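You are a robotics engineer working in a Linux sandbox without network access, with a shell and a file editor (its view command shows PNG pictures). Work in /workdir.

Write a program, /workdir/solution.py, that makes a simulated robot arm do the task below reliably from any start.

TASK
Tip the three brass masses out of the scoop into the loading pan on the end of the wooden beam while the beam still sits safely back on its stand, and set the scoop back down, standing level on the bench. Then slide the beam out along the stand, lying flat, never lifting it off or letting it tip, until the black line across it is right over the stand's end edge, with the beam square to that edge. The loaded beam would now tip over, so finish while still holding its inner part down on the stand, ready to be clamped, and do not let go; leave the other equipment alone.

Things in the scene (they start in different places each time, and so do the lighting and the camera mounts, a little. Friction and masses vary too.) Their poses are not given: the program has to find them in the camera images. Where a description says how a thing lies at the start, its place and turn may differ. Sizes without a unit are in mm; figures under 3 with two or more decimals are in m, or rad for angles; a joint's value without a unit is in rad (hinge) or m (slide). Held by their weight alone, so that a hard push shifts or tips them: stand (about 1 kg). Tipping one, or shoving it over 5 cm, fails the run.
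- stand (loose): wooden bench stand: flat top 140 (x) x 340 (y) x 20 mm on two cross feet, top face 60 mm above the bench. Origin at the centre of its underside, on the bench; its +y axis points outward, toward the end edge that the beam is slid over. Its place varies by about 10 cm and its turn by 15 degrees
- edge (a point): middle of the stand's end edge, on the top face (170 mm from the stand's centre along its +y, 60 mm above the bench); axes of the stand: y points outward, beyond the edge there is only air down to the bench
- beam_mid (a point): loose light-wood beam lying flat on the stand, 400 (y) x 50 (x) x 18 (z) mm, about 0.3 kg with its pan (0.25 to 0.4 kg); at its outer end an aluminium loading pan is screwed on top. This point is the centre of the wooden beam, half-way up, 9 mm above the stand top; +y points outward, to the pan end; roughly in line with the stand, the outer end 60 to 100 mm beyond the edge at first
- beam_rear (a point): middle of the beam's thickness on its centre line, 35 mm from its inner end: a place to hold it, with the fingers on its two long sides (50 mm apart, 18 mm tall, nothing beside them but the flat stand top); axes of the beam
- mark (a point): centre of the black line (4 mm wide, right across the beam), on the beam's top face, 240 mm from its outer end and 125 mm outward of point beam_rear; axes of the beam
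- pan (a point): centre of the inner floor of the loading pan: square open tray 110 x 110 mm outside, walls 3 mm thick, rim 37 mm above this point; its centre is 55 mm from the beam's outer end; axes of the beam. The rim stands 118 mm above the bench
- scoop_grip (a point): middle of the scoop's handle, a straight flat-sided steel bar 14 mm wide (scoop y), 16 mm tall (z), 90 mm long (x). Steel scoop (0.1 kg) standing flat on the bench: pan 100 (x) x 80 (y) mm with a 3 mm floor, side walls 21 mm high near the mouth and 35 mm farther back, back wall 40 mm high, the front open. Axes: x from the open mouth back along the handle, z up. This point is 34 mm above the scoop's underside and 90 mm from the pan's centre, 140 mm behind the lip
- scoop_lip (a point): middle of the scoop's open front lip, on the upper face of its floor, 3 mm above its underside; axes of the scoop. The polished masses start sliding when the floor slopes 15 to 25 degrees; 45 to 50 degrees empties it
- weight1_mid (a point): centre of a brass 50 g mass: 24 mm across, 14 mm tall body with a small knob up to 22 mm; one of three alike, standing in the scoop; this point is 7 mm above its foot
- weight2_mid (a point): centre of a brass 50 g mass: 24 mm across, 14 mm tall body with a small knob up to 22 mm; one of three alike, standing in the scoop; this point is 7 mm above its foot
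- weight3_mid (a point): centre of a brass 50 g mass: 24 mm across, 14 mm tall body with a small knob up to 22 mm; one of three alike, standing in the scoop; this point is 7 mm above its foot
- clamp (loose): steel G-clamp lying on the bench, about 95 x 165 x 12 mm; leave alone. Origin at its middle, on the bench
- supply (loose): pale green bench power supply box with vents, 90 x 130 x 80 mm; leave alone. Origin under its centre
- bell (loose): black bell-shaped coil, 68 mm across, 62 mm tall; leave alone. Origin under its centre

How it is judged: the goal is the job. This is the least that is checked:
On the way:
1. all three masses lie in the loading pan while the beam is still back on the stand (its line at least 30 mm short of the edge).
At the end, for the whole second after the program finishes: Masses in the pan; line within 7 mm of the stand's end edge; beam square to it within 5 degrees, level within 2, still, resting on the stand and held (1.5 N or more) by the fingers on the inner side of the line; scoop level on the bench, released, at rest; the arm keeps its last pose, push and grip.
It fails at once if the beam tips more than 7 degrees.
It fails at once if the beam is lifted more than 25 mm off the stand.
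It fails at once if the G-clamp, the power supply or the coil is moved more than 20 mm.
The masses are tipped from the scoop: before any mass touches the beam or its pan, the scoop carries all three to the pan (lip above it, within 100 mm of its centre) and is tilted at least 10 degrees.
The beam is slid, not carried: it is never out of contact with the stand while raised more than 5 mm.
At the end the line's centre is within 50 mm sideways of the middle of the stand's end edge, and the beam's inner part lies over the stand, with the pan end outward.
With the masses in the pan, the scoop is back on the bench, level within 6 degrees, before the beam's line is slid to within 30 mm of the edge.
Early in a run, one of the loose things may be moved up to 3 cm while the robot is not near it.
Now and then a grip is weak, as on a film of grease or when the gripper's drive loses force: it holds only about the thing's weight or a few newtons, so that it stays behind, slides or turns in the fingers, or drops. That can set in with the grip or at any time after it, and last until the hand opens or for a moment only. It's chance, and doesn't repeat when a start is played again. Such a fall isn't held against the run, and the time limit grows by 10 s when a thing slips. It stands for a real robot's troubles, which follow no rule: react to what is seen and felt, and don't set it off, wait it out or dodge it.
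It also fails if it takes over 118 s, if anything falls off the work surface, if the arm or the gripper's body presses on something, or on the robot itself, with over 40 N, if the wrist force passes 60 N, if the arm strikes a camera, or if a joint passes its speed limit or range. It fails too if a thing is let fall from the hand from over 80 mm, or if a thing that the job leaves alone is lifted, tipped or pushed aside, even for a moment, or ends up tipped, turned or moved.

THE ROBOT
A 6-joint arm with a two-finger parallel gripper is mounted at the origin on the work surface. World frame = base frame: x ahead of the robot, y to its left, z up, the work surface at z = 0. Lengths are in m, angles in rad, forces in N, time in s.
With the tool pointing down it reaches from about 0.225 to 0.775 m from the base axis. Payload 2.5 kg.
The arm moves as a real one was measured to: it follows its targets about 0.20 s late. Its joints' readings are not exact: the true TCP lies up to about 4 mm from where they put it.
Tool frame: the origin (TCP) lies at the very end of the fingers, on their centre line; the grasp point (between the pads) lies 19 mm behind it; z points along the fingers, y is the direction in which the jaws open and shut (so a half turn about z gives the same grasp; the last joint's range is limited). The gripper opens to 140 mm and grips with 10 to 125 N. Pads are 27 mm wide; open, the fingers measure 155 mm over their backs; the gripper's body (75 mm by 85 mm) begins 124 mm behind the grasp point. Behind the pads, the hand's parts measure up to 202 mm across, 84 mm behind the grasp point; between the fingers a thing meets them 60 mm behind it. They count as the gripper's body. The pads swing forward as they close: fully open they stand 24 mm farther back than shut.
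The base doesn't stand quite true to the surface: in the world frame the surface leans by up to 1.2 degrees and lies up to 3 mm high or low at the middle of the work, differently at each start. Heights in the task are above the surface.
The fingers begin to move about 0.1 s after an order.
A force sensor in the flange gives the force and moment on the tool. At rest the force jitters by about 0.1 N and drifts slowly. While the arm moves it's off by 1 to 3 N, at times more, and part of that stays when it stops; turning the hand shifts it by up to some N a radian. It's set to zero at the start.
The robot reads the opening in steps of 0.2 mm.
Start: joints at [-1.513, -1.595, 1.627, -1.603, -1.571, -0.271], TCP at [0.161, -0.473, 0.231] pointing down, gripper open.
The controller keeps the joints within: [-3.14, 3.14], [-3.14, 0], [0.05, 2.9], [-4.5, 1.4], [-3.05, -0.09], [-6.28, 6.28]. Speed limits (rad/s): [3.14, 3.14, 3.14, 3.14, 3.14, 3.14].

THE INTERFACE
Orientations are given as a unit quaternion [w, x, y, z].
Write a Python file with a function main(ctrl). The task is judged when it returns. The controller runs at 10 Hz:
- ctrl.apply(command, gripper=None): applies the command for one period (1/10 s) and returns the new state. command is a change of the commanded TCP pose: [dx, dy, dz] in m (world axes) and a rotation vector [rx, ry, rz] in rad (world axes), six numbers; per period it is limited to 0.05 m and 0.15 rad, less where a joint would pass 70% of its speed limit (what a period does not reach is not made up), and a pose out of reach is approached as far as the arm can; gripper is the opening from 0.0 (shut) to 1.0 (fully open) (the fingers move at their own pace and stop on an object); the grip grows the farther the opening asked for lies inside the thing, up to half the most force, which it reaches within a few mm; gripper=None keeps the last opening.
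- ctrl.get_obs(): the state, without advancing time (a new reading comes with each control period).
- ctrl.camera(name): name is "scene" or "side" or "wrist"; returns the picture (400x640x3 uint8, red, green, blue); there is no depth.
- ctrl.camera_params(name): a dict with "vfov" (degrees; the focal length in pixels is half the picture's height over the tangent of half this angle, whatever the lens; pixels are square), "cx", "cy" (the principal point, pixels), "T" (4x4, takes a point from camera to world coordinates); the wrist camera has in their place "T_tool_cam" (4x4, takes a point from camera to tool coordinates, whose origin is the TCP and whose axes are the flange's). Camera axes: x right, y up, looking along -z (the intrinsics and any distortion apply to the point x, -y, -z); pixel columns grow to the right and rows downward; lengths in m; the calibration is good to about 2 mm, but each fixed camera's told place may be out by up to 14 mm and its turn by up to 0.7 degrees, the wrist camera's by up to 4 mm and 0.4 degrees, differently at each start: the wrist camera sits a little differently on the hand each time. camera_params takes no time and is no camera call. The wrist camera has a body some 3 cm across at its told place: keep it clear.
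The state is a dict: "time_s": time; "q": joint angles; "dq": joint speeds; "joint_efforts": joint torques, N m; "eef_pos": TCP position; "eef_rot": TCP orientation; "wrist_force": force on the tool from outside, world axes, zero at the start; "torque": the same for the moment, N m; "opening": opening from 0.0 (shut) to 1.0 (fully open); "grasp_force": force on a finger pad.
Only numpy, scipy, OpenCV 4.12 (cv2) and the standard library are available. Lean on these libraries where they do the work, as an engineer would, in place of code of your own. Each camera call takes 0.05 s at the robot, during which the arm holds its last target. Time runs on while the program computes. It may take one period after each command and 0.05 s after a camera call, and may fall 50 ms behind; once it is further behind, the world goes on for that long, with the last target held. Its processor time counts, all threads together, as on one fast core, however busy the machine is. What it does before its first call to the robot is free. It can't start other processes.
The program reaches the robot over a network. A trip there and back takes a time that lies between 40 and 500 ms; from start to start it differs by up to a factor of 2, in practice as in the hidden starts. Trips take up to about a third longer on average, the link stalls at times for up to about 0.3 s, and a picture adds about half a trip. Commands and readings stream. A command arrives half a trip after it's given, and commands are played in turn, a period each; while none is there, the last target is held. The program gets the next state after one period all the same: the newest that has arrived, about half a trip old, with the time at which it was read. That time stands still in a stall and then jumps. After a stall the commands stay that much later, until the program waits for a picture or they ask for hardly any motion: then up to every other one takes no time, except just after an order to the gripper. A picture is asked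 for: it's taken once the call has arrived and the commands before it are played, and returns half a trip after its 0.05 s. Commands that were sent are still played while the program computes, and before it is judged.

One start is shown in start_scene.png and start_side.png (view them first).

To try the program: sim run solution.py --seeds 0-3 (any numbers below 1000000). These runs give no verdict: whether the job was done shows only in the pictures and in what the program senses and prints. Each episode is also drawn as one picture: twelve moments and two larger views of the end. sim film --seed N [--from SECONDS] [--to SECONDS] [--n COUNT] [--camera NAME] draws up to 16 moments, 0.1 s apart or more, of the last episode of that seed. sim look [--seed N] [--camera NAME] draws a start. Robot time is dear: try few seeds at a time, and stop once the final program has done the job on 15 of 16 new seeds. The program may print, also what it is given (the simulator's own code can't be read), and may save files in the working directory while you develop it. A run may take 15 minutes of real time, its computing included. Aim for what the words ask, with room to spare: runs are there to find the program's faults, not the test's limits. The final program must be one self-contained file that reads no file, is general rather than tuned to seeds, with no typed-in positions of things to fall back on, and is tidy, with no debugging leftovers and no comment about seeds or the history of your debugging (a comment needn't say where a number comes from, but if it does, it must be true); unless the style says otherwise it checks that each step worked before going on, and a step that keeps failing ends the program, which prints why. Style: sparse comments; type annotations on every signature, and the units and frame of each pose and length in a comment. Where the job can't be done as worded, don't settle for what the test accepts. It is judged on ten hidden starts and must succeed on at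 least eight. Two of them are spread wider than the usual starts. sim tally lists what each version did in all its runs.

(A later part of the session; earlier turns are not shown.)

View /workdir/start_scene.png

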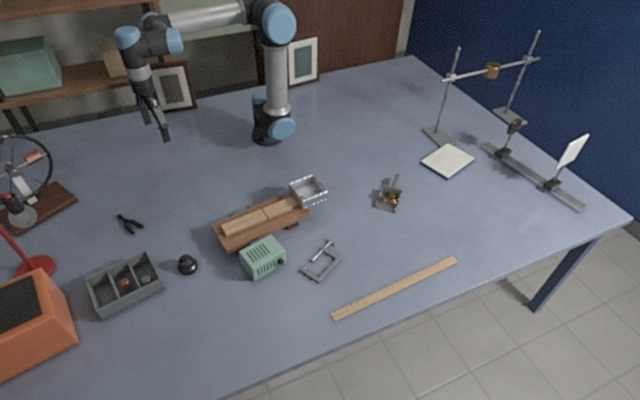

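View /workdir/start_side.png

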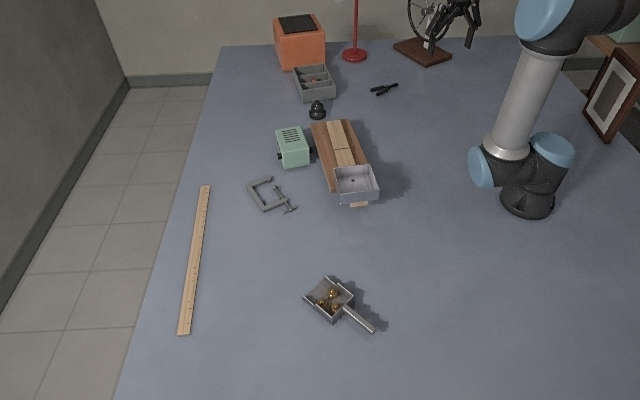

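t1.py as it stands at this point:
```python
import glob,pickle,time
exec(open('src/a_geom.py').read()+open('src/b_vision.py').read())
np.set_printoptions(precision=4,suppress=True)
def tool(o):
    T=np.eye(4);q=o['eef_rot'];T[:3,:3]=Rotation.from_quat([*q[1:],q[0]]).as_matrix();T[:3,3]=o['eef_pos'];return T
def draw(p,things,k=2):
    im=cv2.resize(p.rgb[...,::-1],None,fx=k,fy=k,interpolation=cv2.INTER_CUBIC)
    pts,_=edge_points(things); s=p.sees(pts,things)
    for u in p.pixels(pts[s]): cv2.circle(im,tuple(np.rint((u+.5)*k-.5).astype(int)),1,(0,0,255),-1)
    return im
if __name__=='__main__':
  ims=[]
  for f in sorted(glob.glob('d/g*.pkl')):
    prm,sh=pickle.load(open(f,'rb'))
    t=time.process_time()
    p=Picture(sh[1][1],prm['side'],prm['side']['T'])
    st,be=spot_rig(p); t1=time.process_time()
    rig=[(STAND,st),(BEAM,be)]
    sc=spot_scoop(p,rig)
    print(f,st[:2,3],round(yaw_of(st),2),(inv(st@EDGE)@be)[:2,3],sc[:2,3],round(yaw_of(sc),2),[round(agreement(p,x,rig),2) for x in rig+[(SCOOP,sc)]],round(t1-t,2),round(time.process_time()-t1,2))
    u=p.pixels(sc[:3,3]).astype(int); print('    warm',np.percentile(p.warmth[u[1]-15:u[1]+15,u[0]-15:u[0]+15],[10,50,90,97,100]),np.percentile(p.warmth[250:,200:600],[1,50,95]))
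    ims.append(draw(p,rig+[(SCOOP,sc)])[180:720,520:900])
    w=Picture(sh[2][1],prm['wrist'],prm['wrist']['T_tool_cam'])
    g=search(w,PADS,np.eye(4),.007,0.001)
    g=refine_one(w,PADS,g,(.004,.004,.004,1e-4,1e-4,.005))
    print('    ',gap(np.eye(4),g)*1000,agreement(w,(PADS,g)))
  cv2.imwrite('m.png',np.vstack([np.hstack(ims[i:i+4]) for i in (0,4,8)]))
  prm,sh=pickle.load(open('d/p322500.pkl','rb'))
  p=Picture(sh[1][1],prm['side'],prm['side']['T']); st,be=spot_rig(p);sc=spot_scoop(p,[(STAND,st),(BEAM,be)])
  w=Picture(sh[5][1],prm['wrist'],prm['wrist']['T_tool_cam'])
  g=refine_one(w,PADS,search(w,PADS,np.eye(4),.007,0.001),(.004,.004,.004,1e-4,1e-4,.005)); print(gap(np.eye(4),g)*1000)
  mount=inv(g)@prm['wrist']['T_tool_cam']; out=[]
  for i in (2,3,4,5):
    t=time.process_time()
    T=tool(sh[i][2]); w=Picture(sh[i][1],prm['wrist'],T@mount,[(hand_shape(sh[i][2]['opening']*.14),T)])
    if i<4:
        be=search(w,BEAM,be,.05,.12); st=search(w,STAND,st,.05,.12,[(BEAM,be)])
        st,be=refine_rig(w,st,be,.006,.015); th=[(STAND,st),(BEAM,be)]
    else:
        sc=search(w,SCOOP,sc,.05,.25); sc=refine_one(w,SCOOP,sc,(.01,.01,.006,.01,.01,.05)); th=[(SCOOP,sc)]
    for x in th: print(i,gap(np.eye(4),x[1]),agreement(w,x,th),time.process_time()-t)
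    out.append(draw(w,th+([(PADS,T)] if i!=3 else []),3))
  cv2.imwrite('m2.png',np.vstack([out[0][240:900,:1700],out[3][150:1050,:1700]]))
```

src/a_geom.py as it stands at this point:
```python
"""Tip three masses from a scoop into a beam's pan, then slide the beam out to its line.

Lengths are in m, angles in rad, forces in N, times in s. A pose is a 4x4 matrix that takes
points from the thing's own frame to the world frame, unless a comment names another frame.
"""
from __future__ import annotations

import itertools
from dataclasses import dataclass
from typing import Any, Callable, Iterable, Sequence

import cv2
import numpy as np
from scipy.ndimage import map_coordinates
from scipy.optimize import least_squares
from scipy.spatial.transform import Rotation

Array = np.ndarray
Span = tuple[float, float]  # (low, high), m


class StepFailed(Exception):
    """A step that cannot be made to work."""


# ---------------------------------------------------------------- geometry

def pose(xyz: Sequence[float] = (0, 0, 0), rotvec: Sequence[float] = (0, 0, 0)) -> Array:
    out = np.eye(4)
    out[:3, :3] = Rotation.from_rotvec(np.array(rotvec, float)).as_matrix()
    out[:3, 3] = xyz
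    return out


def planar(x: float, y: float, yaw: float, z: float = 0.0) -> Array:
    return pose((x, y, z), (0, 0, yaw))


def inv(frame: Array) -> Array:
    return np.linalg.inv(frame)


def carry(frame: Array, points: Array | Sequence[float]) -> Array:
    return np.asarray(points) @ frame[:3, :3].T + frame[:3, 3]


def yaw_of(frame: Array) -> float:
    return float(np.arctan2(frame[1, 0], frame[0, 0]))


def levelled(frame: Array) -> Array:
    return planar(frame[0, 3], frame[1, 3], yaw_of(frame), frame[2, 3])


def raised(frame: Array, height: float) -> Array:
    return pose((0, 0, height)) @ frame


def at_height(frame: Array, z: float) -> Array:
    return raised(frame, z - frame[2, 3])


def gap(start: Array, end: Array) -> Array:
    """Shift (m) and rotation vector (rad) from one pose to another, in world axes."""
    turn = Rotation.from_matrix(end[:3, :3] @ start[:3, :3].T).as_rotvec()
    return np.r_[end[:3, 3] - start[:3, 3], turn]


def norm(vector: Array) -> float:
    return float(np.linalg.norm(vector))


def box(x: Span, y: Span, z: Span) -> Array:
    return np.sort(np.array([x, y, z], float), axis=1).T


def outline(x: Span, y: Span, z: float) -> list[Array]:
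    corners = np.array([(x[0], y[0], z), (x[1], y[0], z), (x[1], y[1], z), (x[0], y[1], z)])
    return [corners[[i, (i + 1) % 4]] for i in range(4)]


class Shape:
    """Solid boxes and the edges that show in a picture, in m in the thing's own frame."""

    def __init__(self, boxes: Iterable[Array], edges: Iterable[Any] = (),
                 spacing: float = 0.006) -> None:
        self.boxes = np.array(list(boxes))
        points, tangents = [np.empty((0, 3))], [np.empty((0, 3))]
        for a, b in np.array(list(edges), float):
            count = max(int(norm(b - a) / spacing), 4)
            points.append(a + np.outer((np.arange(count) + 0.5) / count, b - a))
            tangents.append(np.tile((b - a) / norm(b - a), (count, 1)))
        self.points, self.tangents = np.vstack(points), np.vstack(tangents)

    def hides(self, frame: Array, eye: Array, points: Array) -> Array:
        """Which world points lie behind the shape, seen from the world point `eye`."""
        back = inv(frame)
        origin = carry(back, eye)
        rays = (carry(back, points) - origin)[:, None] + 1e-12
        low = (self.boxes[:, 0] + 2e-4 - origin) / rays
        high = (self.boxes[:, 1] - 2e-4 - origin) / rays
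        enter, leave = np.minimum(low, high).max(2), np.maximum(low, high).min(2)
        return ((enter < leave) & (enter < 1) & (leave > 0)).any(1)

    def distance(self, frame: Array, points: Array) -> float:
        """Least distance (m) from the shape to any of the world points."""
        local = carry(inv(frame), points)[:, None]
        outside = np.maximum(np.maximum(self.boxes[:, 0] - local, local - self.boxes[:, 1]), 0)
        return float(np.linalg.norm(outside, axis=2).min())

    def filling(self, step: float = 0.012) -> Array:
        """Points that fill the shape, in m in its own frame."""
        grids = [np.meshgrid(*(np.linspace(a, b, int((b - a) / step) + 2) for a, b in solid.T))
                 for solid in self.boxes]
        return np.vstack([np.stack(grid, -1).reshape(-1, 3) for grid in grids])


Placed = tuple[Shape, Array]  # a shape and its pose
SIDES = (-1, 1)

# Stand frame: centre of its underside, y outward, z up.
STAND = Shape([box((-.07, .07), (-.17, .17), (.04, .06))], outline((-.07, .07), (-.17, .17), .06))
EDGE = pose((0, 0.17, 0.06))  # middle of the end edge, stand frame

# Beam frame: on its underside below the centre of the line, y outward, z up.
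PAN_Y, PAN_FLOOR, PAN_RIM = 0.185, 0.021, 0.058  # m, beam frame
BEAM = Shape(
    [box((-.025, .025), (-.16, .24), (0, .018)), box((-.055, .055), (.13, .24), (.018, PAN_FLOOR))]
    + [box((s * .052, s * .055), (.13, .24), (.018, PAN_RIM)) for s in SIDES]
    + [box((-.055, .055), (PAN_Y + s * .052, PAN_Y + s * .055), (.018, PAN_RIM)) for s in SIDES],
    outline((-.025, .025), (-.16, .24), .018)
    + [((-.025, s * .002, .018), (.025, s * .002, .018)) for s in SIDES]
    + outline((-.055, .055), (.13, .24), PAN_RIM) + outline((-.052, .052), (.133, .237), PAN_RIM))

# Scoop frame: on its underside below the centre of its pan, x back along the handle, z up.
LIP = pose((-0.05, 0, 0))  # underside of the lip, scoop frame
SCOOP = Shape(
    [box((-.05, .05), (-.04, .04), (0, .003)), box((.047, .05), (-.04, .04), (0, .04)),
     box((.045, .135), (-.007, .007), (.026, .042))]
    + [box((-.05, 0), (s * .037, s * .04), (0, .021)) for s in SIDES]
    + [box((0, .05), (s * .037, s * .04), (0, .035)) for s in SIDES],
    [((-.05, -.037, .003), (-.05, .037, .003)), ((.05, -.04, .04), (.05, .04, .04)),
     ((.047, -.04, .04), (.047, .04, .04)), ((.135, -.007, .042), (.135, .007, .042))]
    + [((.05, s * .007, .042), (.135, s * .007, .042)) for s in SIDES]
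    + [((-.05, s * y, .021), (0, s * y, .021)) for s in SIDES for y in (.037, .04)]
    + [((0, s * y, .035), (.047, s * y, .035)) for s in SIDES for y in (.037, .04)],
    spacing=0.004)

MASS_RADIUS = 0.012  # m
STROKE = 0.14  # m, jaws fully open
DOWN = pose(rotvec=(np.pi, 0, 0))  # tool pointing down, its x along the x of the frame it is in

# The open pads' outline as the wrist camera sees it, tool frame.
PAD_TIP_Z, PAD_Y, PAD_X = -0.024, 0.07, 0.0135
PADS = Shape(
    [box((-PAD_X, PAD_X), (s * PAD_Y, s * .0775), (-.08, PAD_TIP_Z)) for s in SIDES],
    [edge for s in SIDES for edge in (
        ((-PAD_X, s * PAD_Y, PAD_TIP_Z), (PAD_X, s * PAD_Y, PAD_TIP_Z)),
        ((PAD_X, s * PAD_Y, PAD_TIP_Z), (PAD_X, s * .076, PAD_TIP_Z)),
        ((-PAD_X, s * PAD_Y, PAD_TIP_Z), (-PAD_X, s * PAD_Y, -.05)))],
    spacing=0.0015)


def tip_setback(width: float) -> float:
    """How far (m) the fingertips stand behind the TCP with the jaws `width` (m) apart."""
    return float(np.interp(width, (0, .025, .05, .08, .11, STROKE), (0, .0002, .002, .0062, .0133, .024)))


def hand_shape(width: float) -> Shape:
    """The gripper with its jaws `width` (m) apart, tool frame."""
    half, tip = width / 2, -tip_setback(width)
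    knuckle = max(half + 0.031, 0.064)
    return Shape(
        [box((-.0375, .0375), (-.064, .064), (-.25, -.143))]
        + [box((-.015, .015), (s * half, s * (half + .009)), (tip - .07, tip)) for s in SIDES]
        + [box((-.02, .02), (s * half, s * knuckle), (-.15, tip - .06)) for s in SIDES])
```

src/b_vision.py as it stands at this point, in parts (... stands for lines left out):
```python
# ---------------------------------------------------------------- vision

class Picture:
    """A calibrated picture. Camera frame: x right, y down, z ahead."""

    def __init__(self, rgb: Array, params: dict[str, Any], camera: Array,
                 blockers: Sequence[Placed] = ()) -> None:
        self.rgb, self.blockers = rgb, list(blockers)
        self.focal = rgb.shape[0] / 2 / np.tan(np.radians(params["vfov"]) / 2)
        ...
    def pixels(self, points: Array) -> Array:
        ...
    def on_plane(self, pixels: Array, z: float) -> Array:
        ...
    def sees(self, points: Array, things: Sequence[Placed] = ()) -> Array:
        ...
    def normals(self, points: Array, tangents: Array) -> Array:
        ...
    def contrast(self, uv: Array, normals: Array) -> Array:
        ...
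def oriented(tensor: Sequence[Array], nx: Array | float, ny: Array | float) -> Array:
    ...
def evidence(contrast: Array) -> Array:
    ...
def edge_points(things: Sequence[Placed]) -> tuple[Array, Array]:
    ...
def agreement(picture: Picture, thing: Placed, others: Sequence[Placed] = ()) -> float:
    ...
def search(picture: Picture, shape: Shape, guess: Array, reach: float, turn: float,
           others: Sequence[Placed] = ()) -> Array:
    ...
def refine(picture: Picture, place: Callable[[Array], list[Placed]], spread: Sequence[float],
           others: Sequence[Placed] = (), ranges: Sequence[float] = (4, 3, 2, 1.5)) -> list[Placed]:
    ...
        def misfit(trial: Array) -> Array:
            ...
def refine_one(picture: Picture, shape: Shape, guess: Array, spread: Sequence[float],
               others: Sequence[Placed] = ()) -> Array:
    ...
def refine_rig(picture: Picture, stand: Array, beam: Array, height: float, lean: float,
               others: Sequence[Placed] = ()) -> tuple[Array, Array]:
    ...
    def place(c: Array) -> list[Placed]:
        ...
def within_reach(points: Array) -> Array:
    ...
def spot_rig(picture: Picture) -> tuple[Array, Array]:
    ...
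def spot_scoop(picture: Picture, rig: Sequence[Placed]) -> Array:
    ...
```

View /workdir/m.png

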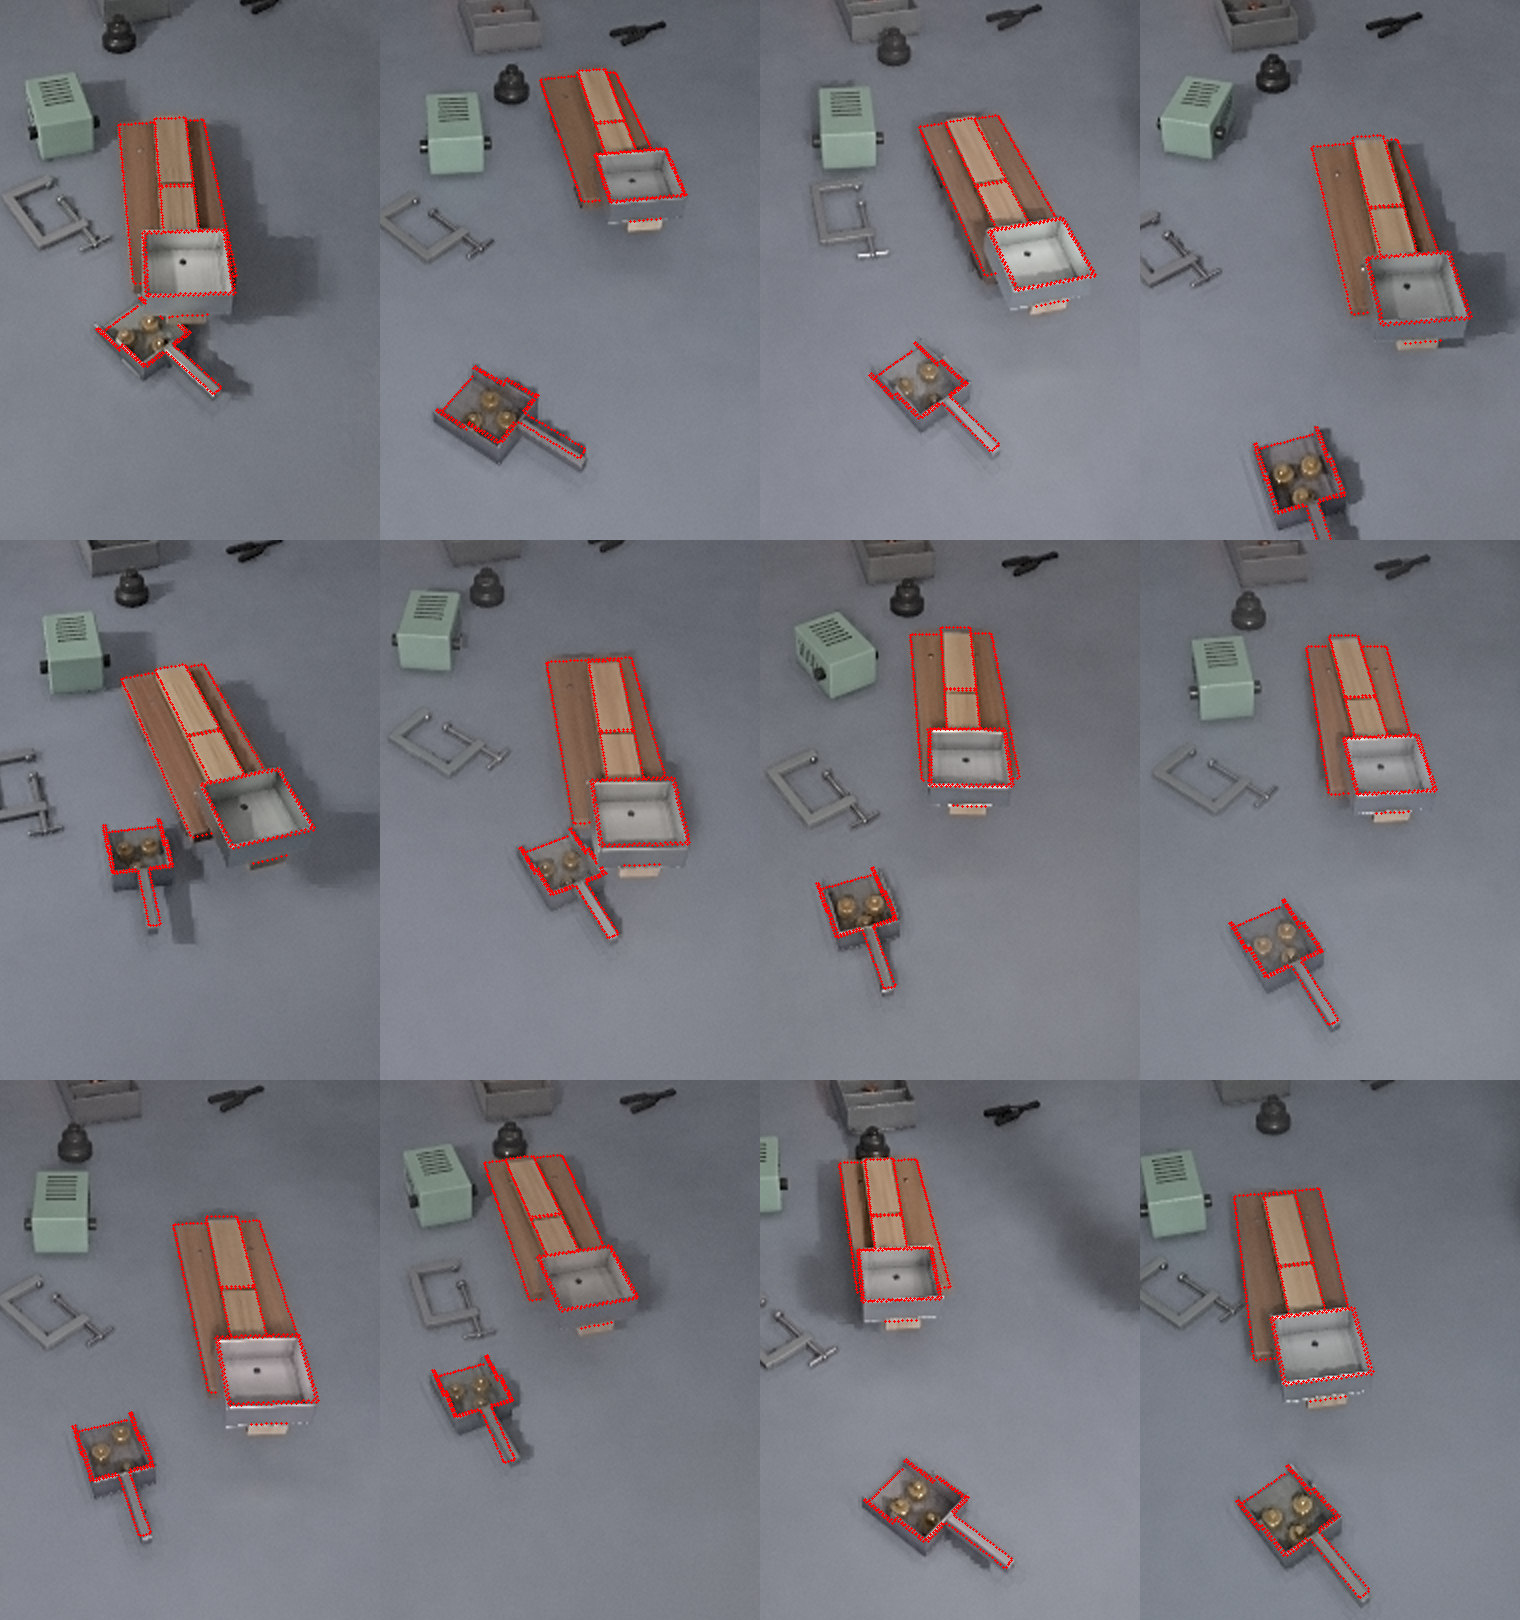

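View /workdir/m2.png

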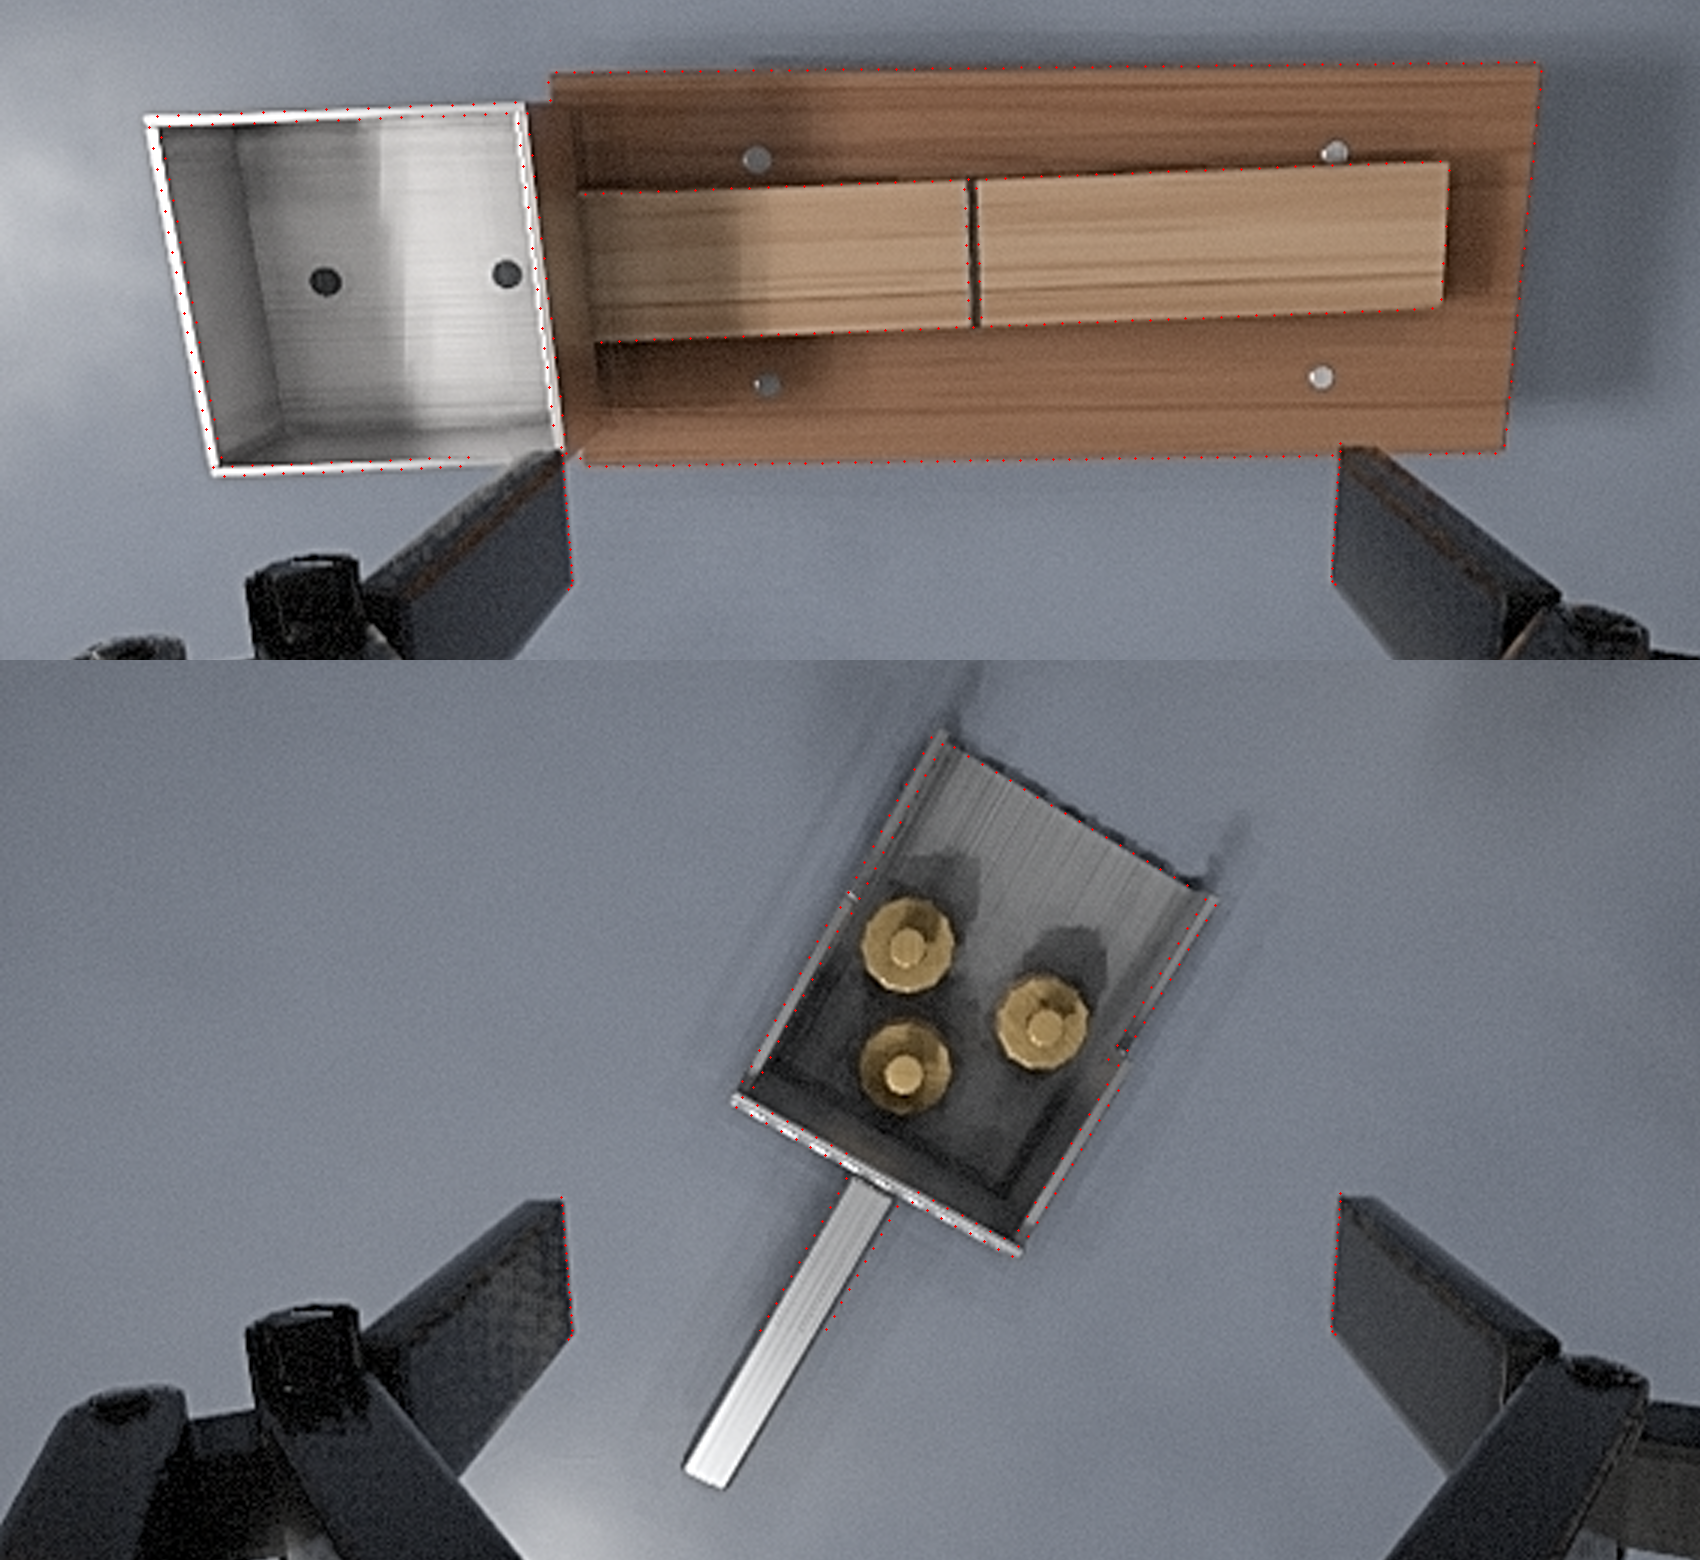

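```bash
cd /workdir; python3 - <<'E'
s=open('src/a_geom.py').read()
s=s.replace("box((-.0375, .0375), (-.064, .064), (-.25, -.143))]","box((-.0375, .0375), (-.045, .045), (-.25, -.19)), box((-.015, .015), (-.064, .064), (-.19, -.143))]")
open('src/a_geom.py','w').write(s)
s=open('src/b_vision.py').read()
s=s.rstrip()+'''


def find_masses(picture: Picture, frame: Array, x: Span, y: Span, z: float) -> list[Array]:
    """World centres of the brass masses within x, y (m) at height z (m) of `frame`."""
    cell = 0.001
    xs, ys = np.meshgrid(np.arange(*x, cell), np.arange(*y, cell))
    points = carry(frame, np.stack([xs, ys, np.full_like(xs, z)], -1))
    warmth = cv2.remap(picture.warmth, picture.pixels(points).astype(np.float32), None, cv2.INTER_LINEAR)
    brass = (warmth > BRASS_WARMTH).astype(np.float32)
    radius = int(MASS_RADIUS / cell)
    disc = cv2.getStructuringElement(cv2.MORPH_ELLIPSE, (2 * radius - 1,) * 2).astype(np.float32)
    centres = []
    while True:
        cover = cv2.filter2D(brass, -1, disc / disc.sum(), borderType=cv2.BORDER_CONSTANT)
        _, best, _, (column, row) = cv2.minMaxLoc(cv2.GaussianBlur(cover, (0, 0), 2))
        if best < 0.35:
            return centres
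        centres.append(points[row, column])
        cv2.circle(brass, (column, row), radius + 2, 0, -1)


'''
s=s.replace("class Picture:","BRASS_WARMTH = 0.25\n\n\nclass Picture:")
open('src/b_vision.py','w').write(s)
E
cat > src/c_arm.py <<'E'
# ---------------------------------------------------------------- arm

PERIOD = 0.1  # s


class GripLost(Exception):
    """The held thing has left the fingers or shifted in them."""


class Arm:
    """Streams smooth moves and takes calibrated pictures. `target` is the commanded TCP pose."""

    def __init__(self, ctrl: Any) -> None:
        self.ctrl = ctrl
        self.state = ctrl.get_obs()
        self.target = self.tool
        self.held_width: float | None = None  # m, watched while a thing is held
        self.lens = ctrl.camera_params("wrist")
        self.mount = np.array(self.lens["T_tool_cam"])  # camera to tool frame

    @property
    def tool(self) -> Array:
        turn = Rotation.from_quat(self.state["eef_rot"], scalar_first=True)
        return pose(self.state["eef_pos"], turn.as_rotvec())

    @property
    def width(self) -> float:
        return float(self.state["opening"]) * STROKE

    @property
    def lift_force(self) -> float:
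        return float(self.state["wrist_force"][2])

    def step(self, goal: Array, width: float | None = None) -> None:
        self.state = self.ctrl.apply(gap(self.target, goal), None if width is None else width / STROKE)
        self.target = goal
        if self.held_width is not None and abs(self.width - self.held_width) > 0.006:
            self.held_width = None
            raise GripLost("the jaws have lost it")

    def path(self, goals: Sequence[Array], speed: float, accel: float) -> list[Array]:
        """TCP poses, one a period, through the goals; a turn of 1 rad counts as 0.3 m."""
        knots = [self.target, *goals]
        legs = [gap(a, b) for a, b in itertools.pairwise(knots)]
        ends = np.cumsum([1e-9 + max(norm(leg[:3]), 0.3 * norm(leg[3:])) for leg in legs])
        starts = np.r_[0, ends[:-1]]
        speed = min(speed, np.sqrt(ends[-1] * accel))
        cruise, ramp = (max(int(np.ceil(t / PERIOD)), 1) for t in (ends[-1] / speed, speed / accel))
        poses = []
        for along in np.cumsum(np.convolve(np.ones(cruise), np.ones(ramp))) / (cruise * ramp) * ends[-1]:
            k = min(int(np.searchsorted(ends, along)), len(legs) - 1)
            part = legs[k] * (along - starts[k]) / (ends[k] - starts[k])
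            between = pose(rotvec=part[3:]) @ knots[k]
            between[:3, 3] = knots[k][:3, 3] + part[:3]
            poses.append(between)
        return poses

    def move(self, *goals: Array, speed: float = 0.35, accel: float = 0.9,
             width: float | None = None) -> None:
        for goal in self.path(goals, speed, accel):
            self.step(goal, width)
            width = None

    def settle(self, tolerance: float = 0.001) -> None:
        for _ in range(20):
            miss = gap(self.tool, self.target)
            if max(norm(miss[:3]), 0.3 * norm(miss[3:])) < tolerance:
                return
            self.step(self.target)
        if norm(gap(self.tool, self.target)[:3]) > 0.005:
            raise StepFailed("the arm does not reach its target")

    def ease_to(self, goal: Array, speed: float = 0.02) -> bool:
        """Slow move that backs off when the hand meets something; True if it arrived."""
        self.settle(0.002)
        rest = self.lift_force
        for waypoint in self.path([goal], speed, 0.5) + [goal] * 3:
            self.step(waypoint)
            if self.lift_force - rest > 8:
                self.step(raised(self.tool, 0.001))
                return False
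        return True

    def jaws(self, width: float) -> float:
        """Order a jaw gap (m) and return the one at which the fingers stop."""
        self.held_width = None
        start, ordered = self.width, self.state["time_s"]
        readings = [(ordered, start)]
        self.step(self.target, width)
        for _ in range(40):
            self.step(self.target)
            now = self.state["time_s"]
            readings.append((now, self.width))
            earlier = [w for t, w in readings if t < now - 0.18]
            under_way = abs(self.width - start) > 0.002 or now - ordered > 1.2
            if abs(self.width - width) < 0.001 or (
                    under_way and earlier and abs(earlier[-1] - self.width) < 0.0005):
                break
        return self.width

    def grip(self, size: float) -> bool:
        """Close on a thing `size` (m) across; True if the jaws hold one of that size."""
        if abs(self.jaws(max(size - 0.015, 0)) - size) > 0.005:
            return False
        self.held_width = self.width
        return True

    def look(self) -> Picture:
        self.settle()
        rgb = self.ctrl.camera("wrist")
        self.state = self.ctrl.get_obs()
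        return Picture(rgb, self.lens, self.tool @ self.mount, [(hand_shape(self.width), self.tool)])

    def look_from(self, camera: str) -> Picture:
        params = self.ctrl.camera_params(camera)
        return Picture(self.ctrl.camera(camera), params, np.array(params["T"]))

    def calibrate(self) -> None:
        """Correct the wrist camera's mount from where it sees the open pads."""
        picture = Picture(self.ctrl.camera("wrist"), self.lens, self.mount)
        pads = search(picture, PADS, np.eye(4), 0.007, 0.001)
        pads = refine_one(picture, PADS, pads, (.004, .004, .004, 1e-4, 1e-4, .005))
        if agreement(picture, (PADS, pads)) > 0.6:
            self.mount = inv(pads) @ self.mount


E
cat > src/d_task.py <<'E'
# ---------------------------------------------------------------- task

TRAVEL_Z = 0.2  # m, TCP height that clears everything in the work area
TRIES = 4
SCOOP_WIDTH, HANDLE_WIDTH, BEAM_WIDTH = 0.08, 0.014, 0.05  # m
SCOOP_OPEN, HANDLE_OPEN, BEAM_OPEN = 0.104, 0.04, 0.074  # m, jaws on the way in

# TCP in the scoop frame: across its side walls, above the loaded scoop's centre of mass.
SCOOP_GRIP = planar(0.02, 0, np.pi, 0.0) @ DOWN
# TCP in the beam frame: near enough to the line for the wrist camera to see it.
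BEAM_GRIP = planar(0, -0.11, np.pi / 2, 0.002) @ DOWN
# Level scoop in the beam frame: its lip over the pan, pouring toward the stand.
POUR = planar(0, PAN_Y + 0.062, np.pi / 2, PAN_RIM)
PRESS = 7.0  # N, down on the beam


class Job:
    """The steps of the job, and the latest world poses of the stand, the beam and the scoop."""

    def __init__(self, ctrl: Any) -> None:
        self.arm = Arm(ctrl)
        self.arm.calibrate()
        picture = self.arm.look_from("side")
        self.stand, self.beam = spot_rig(picture)
        self.scoop = spot_scoop(picture, self.rig)

    @property
    def rig(self) -> list[Placed]:
        return [(STAND, self.stand), (BEAM, self.beam)]

    def on_bench(self, frame: Array) -> Array:
        """The pose laid flat on the bench, whose plane the stand gives."""
        return self.stand @ at_height(levelled(inv(self.stand) @ frame), 0)

    def clearance(self, things: Sequence[Placed]) -> float:
        points = np.vstack([carry(frame, shape.filling()) for shape, frame in things])
        return min(shape.distance(frame, points) for shape, frame in self.rig)

    def fly(self, goal: Array, width: float | None = None) -> None:
        """Go to a TCP pose over the top of everything."""
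        here = self.arm.target
        route = [goal]
        if norm(gap(here, goal)[:2]) > 0.03:
            route = [at_height(p, max(p[2, 3], TRAVEL_Z - 0.03)) for p in (here, goal)] + route
        self.arm.move(route[0], width=width)
        if route[1:]:
            self.arm.move(*route[1:])

    def fit_rig(self, picture: Picture, reach: float, height: float, lean: float) -> bool:
        beam = search(picture, BEAM, self.beam, reach, 3 * reach)
        stand = search(picture, STAND, self.stand, reach, 3 * reach, [(BEAM, beam)])
        stand, beam = refine_rig(picture, stand, beam, height, lean)
        rig = [(STAND, stand), (BEAM, beam)]
        log("rig", stand, inv(stand @ EDGE) @ beam, [agreement(picture, thing, rig) for thing in rig], picture=picture, things=rig)
        if min(agreement(picture, thing, rig) for thing in rig) < 0.65:
            return False
        self.stand, self.beam = stand, beam
        return True

    def survey_rig(self) -> Picture:
        """Measure the stand and the beam from above the pan."""
        for _ in range(TRIES):
            self.fly(at_height(levelled(self.beam) @ pose((-0.045, 0.11, 0)), 0.25) @ DOWN)
            picture = self.arm.look()
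            if self.fit_rig(picture, 0.06, 0.006, 0.015):
                return picture
            self.stand, self.beam = spot_rig(self.arm.look_from("scene"))
        raise StepFailed("the stand and beam cannot be made out")

    def survey_scoop(self) -> Picture:
        """Measure the scoop from above."""
        for attempt in range(TRIES):
            view = levelled(self.scoop) @ planar(0.06, 0, np.pi)
            self.fly(at_height(view, 0.16) @ DOWN, SCOOP_OPEN)
            picture = self.arm.look()
            scoop = search(picture, SCOOP, self.on_bench(self.scoop), 0.06, np.pi if attempt else 0.35, self.rig)
            scoop = refine_one(picture, SCOOP, scoop, (.01, .01, .003, .003, .003, .05), self.rig)
            log("scoop", scoop, inv(self.stand) @ scoop, agreement(picture, (SCOOP, scoop), self.rig), picture=picture, things=[(SCOOP, scoop)])
            if agreement(picture, (SCOOP, scoop), self.rig) > 0.65:
                self.scoop = scoop
                return picture
        raise StepFailed("the scoop cannot be made out")

    def scoop_room(self, scoop: Array) -> float:
        """Clearance (m) to the stand and beam when the scoop is taken here and lifted."""
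        hand = (hand_shape(SCOOP_OPEN), scoop @ SCOOP_GRIP)
        return self.clearance([hand] + [(SCOOP, raised(scoop, z)) for z in (0, 0.04, 0.08)])

    def draw_scoop_out(self) -> None:
        """Pull the scoop by its handle to where the hand has room to take it."""
        arm, hand = self.arm, hand_shape(HANDLE_OPEN)
        grips = [pose((x, 0, 0.034), (0, lean, 0)) @ planar(0, 0, np.pi, -0.014) @ DOWN
                 for lean in (0, 0.25, 0.5) for x in (0.095, 0.118)]
        grip = max(grips, key=lambda g: min(self.clearance([(hand, self.scoop @ g)]), 0.02))
        if self.clearance([(hand, self.scoop @ grip)]) < 0.004:
            raise StepFailed("there is no room to take the scoop's handle")
        outward = self.stand[:3, 1]
        places = [pose(d * (outward + self.scoop[:3, 0]) / 2) @ self.scoop for d in np.arange(0.04, 0.26, 0.02)]
        place = next((p for p in places if self.scoop_room(p) > 0.03), places[-1])
        back = pose((0, 0, -0.12))
        self.fly(self.scoop @ grip @ back, HANDLE_OPEN)
        arm.move(self.scoop @ grip, speed=0.15)
        arm.settle()
        try:
            if arm.grip(HANDLE_WIDTH):
                arm.move(raised(arm.target, 0.004), raised(place @ grip, 0.004), speed=0.12, accel=0.4)
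                arm.ease_to(raised(place @ grip, 0.001))
                self.scoop = place
        except GripLost as why:
            print(f"scoop handle: {why}")
        arm.jaws(HANDLE_OPEN)
        arm.move(arm.target @ back)

    def held_scoop(self, picture: Picture, expected: Array) -> Array:
        """The scoop's pose in the tool frame, starting from the `expected` one."""
        tool = self.arm.tool
        scoop = refine_one(picture, SCOOP, tool @ expected, (.003, .003, .003, .01, .03, .01))
        log("held", inv(expected) @ inv(tool) @ scoop, agreement(picture, (SCOOP, scoop)), len(self.masses_in_scoop(picture, scoop)), picture=picture, things=[(SCOOP, scoop)])
        return inv(tool) @ scoop

    def masses_in_scoop(self, picture: Picture, scoop: Array) -> list[Array]:
        return find_masses(picture, scoop, (-.05, .047), (-.037, .037), 0.014)

    def masses_in_pan(self, picture: Picture) -> list[Array]:
        return find_masses(picture, self.beam, (-.052, .052), (PAN_Y - .052, PAN_Y + .052), PAN_FLOOR + 0.012)

    def low_route(self, start: Array, end: Array) -> bool:
        """Whether the held scoop can go straight between two poses without nearing the rig."""
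        hand, shift = hand_shape(SCOOP_WIDTH), gap(start, end)
        along = [pose(k * shift[:3]) @ start @ planar(0, 0, k * shift[5]) for k in np.linspace(0.15, 1, 7)]
        return all(self.clearance([(SCOOP, p), (hand, p @ SCOOP_GRIP)]) > 0.025 for p in along)

    def pour(self) -> None:
        arm = self.arm
        rest = self.scoop
        self.fly(raised(rest @ SCOOP_GRIP, 0.04))
        arm.ease_to(rest @ SCOOP_GRIP, 0.05)
        arm.settle()
        if not arm.grip(SCOOP_WIDTH):
            raise GripLost("the jaws missed it")
        log("width", arm.width, arm.state["grasp_force"])
        arm.move(raised(arm.target, 0.02), speed=0.1)
        held = self.held_scoop(arm.look(), inv(SCOOP_GRIP))
        grip = inv(held)

        hover = self.beam @ pose((0, -0.02, 0.02)) @ POUR
        low, porch = raised(rest, 0.02), raised(self.on_bench(self.beam @ pose((0, 0.09, 0)) @ POUR), 0.02)
        route = [porch] if self.low_route(low, porch) else [low]
        route.append(at_height(route[0], hover[2, 3]))
        arm.move(*[p @ grip for p in (*route, hover)], speed=0.2, accel=0.5)
        picture = arm.look()
        held = self.held_scoop(picture, held)
        scoop = [(SCOOP, arm.tool @ held)]
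        beam = search(picture, BEAM, self.beam, 0.04, 0.12, scoop)
        beam = refine_one(picture, BEAM, beam, (.01, .01, .001, .001, .001, .03), scoop)
        log("pan", inv(self.beam) @ beam, agreement(picture, (BEAM, beam), scoop), picture=picture, things=[(BEAM, beam)] + scoop)

        def tilted(angle: float, height: float) -> Array:
            return self.beam @ POUR @ LIP @ pose((0, 0, height), (0, -angle, 0)) @ inv(LIP) @ grip

        arm.move(tilted(0.1, 0.012), tilted(0.2, 0.004), speed=0.12)
        arm.move(*[tilted(a, -0.006) for a in np.linspace(0.4, 0.65, 3)], speed=0.07)
        arm.move(tilted(0.8, -0.002), tilted(0.92, 0.008), speed=0.12)
        arm.settle(0.005)
        arm.move(tilted(0.6, 0.02), tilted(0.3, 0.02), tilted(0, 0.02), *[p @ grip for p in route[::-1]], low @ grip, speed=0.25)
        held = self.held_scoop(arm.look(), held)
        arm.move(raised(rest, 0.008) @ inv(held))
        log("down", arm.ease_to(raised(rest, 0.001) @ inv(held), 0.01))
        arm.jaws(SCOOP_OPEN)

    def slide(self) -> None:
        arm = self.arm
        self.fly(raised(self.beam @ BEAM_GRIP, 0.05), BEAM_OPEN)
        self.fit_rig(arm.look(), 0.012, 0.002, 0.003)
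        arm.move(raised(self.beam @ BEAM_GRIP, 0.012))
        arm.ease_to(self.beam @ BEAM_GRIP)
        arm.settle()
        log("grip", arm.grip(BEAM_WIDTH), arm.width)
        self.fit_rig(arm.look(), 0.008, 0.002, 0.003)
        f0, z0 = arm.lift_force, arm.target[2, 3]
        for dz in (-.0002, -.0002, -.0002, -.0002, -.0002, .001):
            arm.step(raised(arm.target, dz))
            for _ in range(8):
                arm.step(arm.target)
            log("press", (arm.target[2, 3] - z0) * 1e3, (arm.tool[2, 3] - z0) * 1e3, arm.lift_force - f0)
        for _ in range(2):
            goal = self.stand @ EDGE @ inv(self.beam) @ arm.tool
            goal = arm.target @ inv(arm.tool) @ goal
            dz = 0.0
            for waypoint in arm.path([goal], 0.03, 0.2):
                dz += np.clip((arm.lift_force - f0 - PRESS) * 4e-6, -2e-4, 2e-4)
                arm.step(raised(waypoint, dz))
            log("dz", dz * 1e3, arm.lift_force - f0)
            self.beam = self.stand @ EDGE
            self.fit_rig(arm.look(), 0.01, 0.002, 0.003)

    def run(self) -> None:
        self.survey_rig()
        picture = self.survey_scoop()
        log("room", self.scoop_room(self.scoop), len(self.masses_in_scoop(picture, self.scoop)))
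        if self.scoop_room(self.scoop) < 0.012:
            self.draw_scoop_out()
            self.survey_scoop()
        self.pour()
        log("in pan", len(self.masses_in_pan(self.survey_rig())))
        self.slide()


def main(ctrl: Any) -> None:
    try:
        Job(ctrl).run()
    except StepFailed as why:
        print(f"stopped: {why}")
E
cat > src/z_dev.py <<'E'

import pickle, os
_main = main
REC = {'obs': [], 'pics': [], 'ev': []}
_c = [None]
def _f(a):
    if isinstance(a, np.ndarray) and a.shape == (4, 4):
        g = gap(np.eye(4), a); return '(%.1f %.1f %.1f | %.2f %.2f %.2f)' % (*(g[:3] * 1e3), *np.degrees(g[3:]))
    if isinstance(a, (list, tuple)): return '[' + ' '.join(map(_f, a)) + ']'
    if isinstance(a, float): return '%.3f' % a
    return str(a)
def log(*a, picture=None, things=()):
    t = _c[0].get_obs()['time_s']; print('%5.1f' % t, *map(_f, a))
    if picture is not None:
        pts, _ = edge_points(things); REC['ev'].append((t, a[0], picture.rgb, picture.pixels(pts[picture.sees(pts, things)]), picture.to_world, [f for _, f in things]))
class Spy:
    def __init__(s, c): s.c = c
    def get_obs(s): return s.c.get_obs()
    def camera_params(s, n): return s.c.camera_params(n)
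    def camera(s, n):
        im = s.c.camera(n); REC['pics'].append((n, im, s.c.get_obs())); return im
    def apply(s, cmd, gripper=None):
        o = s.c.apply(cmd, gripper); REC['obs'].append((np.array(cmd), gripper, o)); return o
def main(ctrl):
    _c[0] = ctrl
    REC['prm'] = {n: ctrl.camera_params(n) for n in ('scene', 'side', 'wrist')}
    key = int(REC['prm']['side']['T'][0][3] * 1e5) % 10000
    try: _main(Spy(ctrl))
    finally:
        k = 0
        while os.path.exists(f'd/r{key}_{k}.pkl'): k += 1
        print(f'saved d/r{key}_{k}.pkl'); pickle.dump(REC, open(f'd/r{key}_{k}.pkl', 'wb'))
E
cat > show.py <<'E'
import sys,pickle,cv2,numpy as np
R=pickle.load(open(sys.argv[1],'rb')); ims=[]
for t,n,rgb,uv,*_ in R['ev']:
    im=rgb[...,::-1].copy()
    for u in uv: im[int(round(u[1])),int(round(u[0]))]=(0,0,255)
    cv2.putText(im,f'{t:.1f} {n}',(5,20),0,.6,(0,255,255),2); ims.append(im)
if len(sys.argv)>2: ims=[ims[int(i)] for i in sys.argv[2].split(',')]
while len(ims)%3: ims.append(ims[0]*0)
cv2.imwrite('m.png',np.vstack([np.hstack(ims[i:i+3]) for i in range(0,len(ims),3)]))
E
cat src/[a-d]_*.py src/z_dev.py > dev.py; sim run dev.py --seeds 0
```

```text
seed 0: stopped at 31.08 s: the force at the wrist passed 60 N (31.08 s, 0.57 s of it while the program computed)
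  peaks (forces smoothed over 0.04 s; joint_speed as a share of its limit): {'wrist_N': 60.94, 'joint_speed': 0.49}
  printed:
      4.8 rig (451.9 -193.9 -0.3 | 1.04 -0.44 0.33) (8.4 -143.6 0.0 | -0.00 0.00 1.66) [0.932 0.939]
      8.3 scoop (657.1 224.7 6.3 | 0.30 -1.24 104.34) (207.6 417.4 -2.5 | -0.04 0.02 104.01) 0.859
      8.3 room 0.147 3
     12.8 width 0.078 67.260
     14.7 held (-1.2 -0.0 0.0 | 0.03 1.42 -0.10) 0.596 3
     18.8 held (-0.1 0.1 0.1 | 0.04 0.95 -0.03) 0.553 3
     18.8 pan (1.3 0.4 -1.0 | -0.01 -0.00 -0.00) 0.821
     27.9 held (-0.2 0.0 -0.8 | -0.01 1.33 0.10) 0.596 0
    saved d/r5206_0.pkl
seed 0 drawn, picture: /workdir/pics/film_28_0.png
1 run
```

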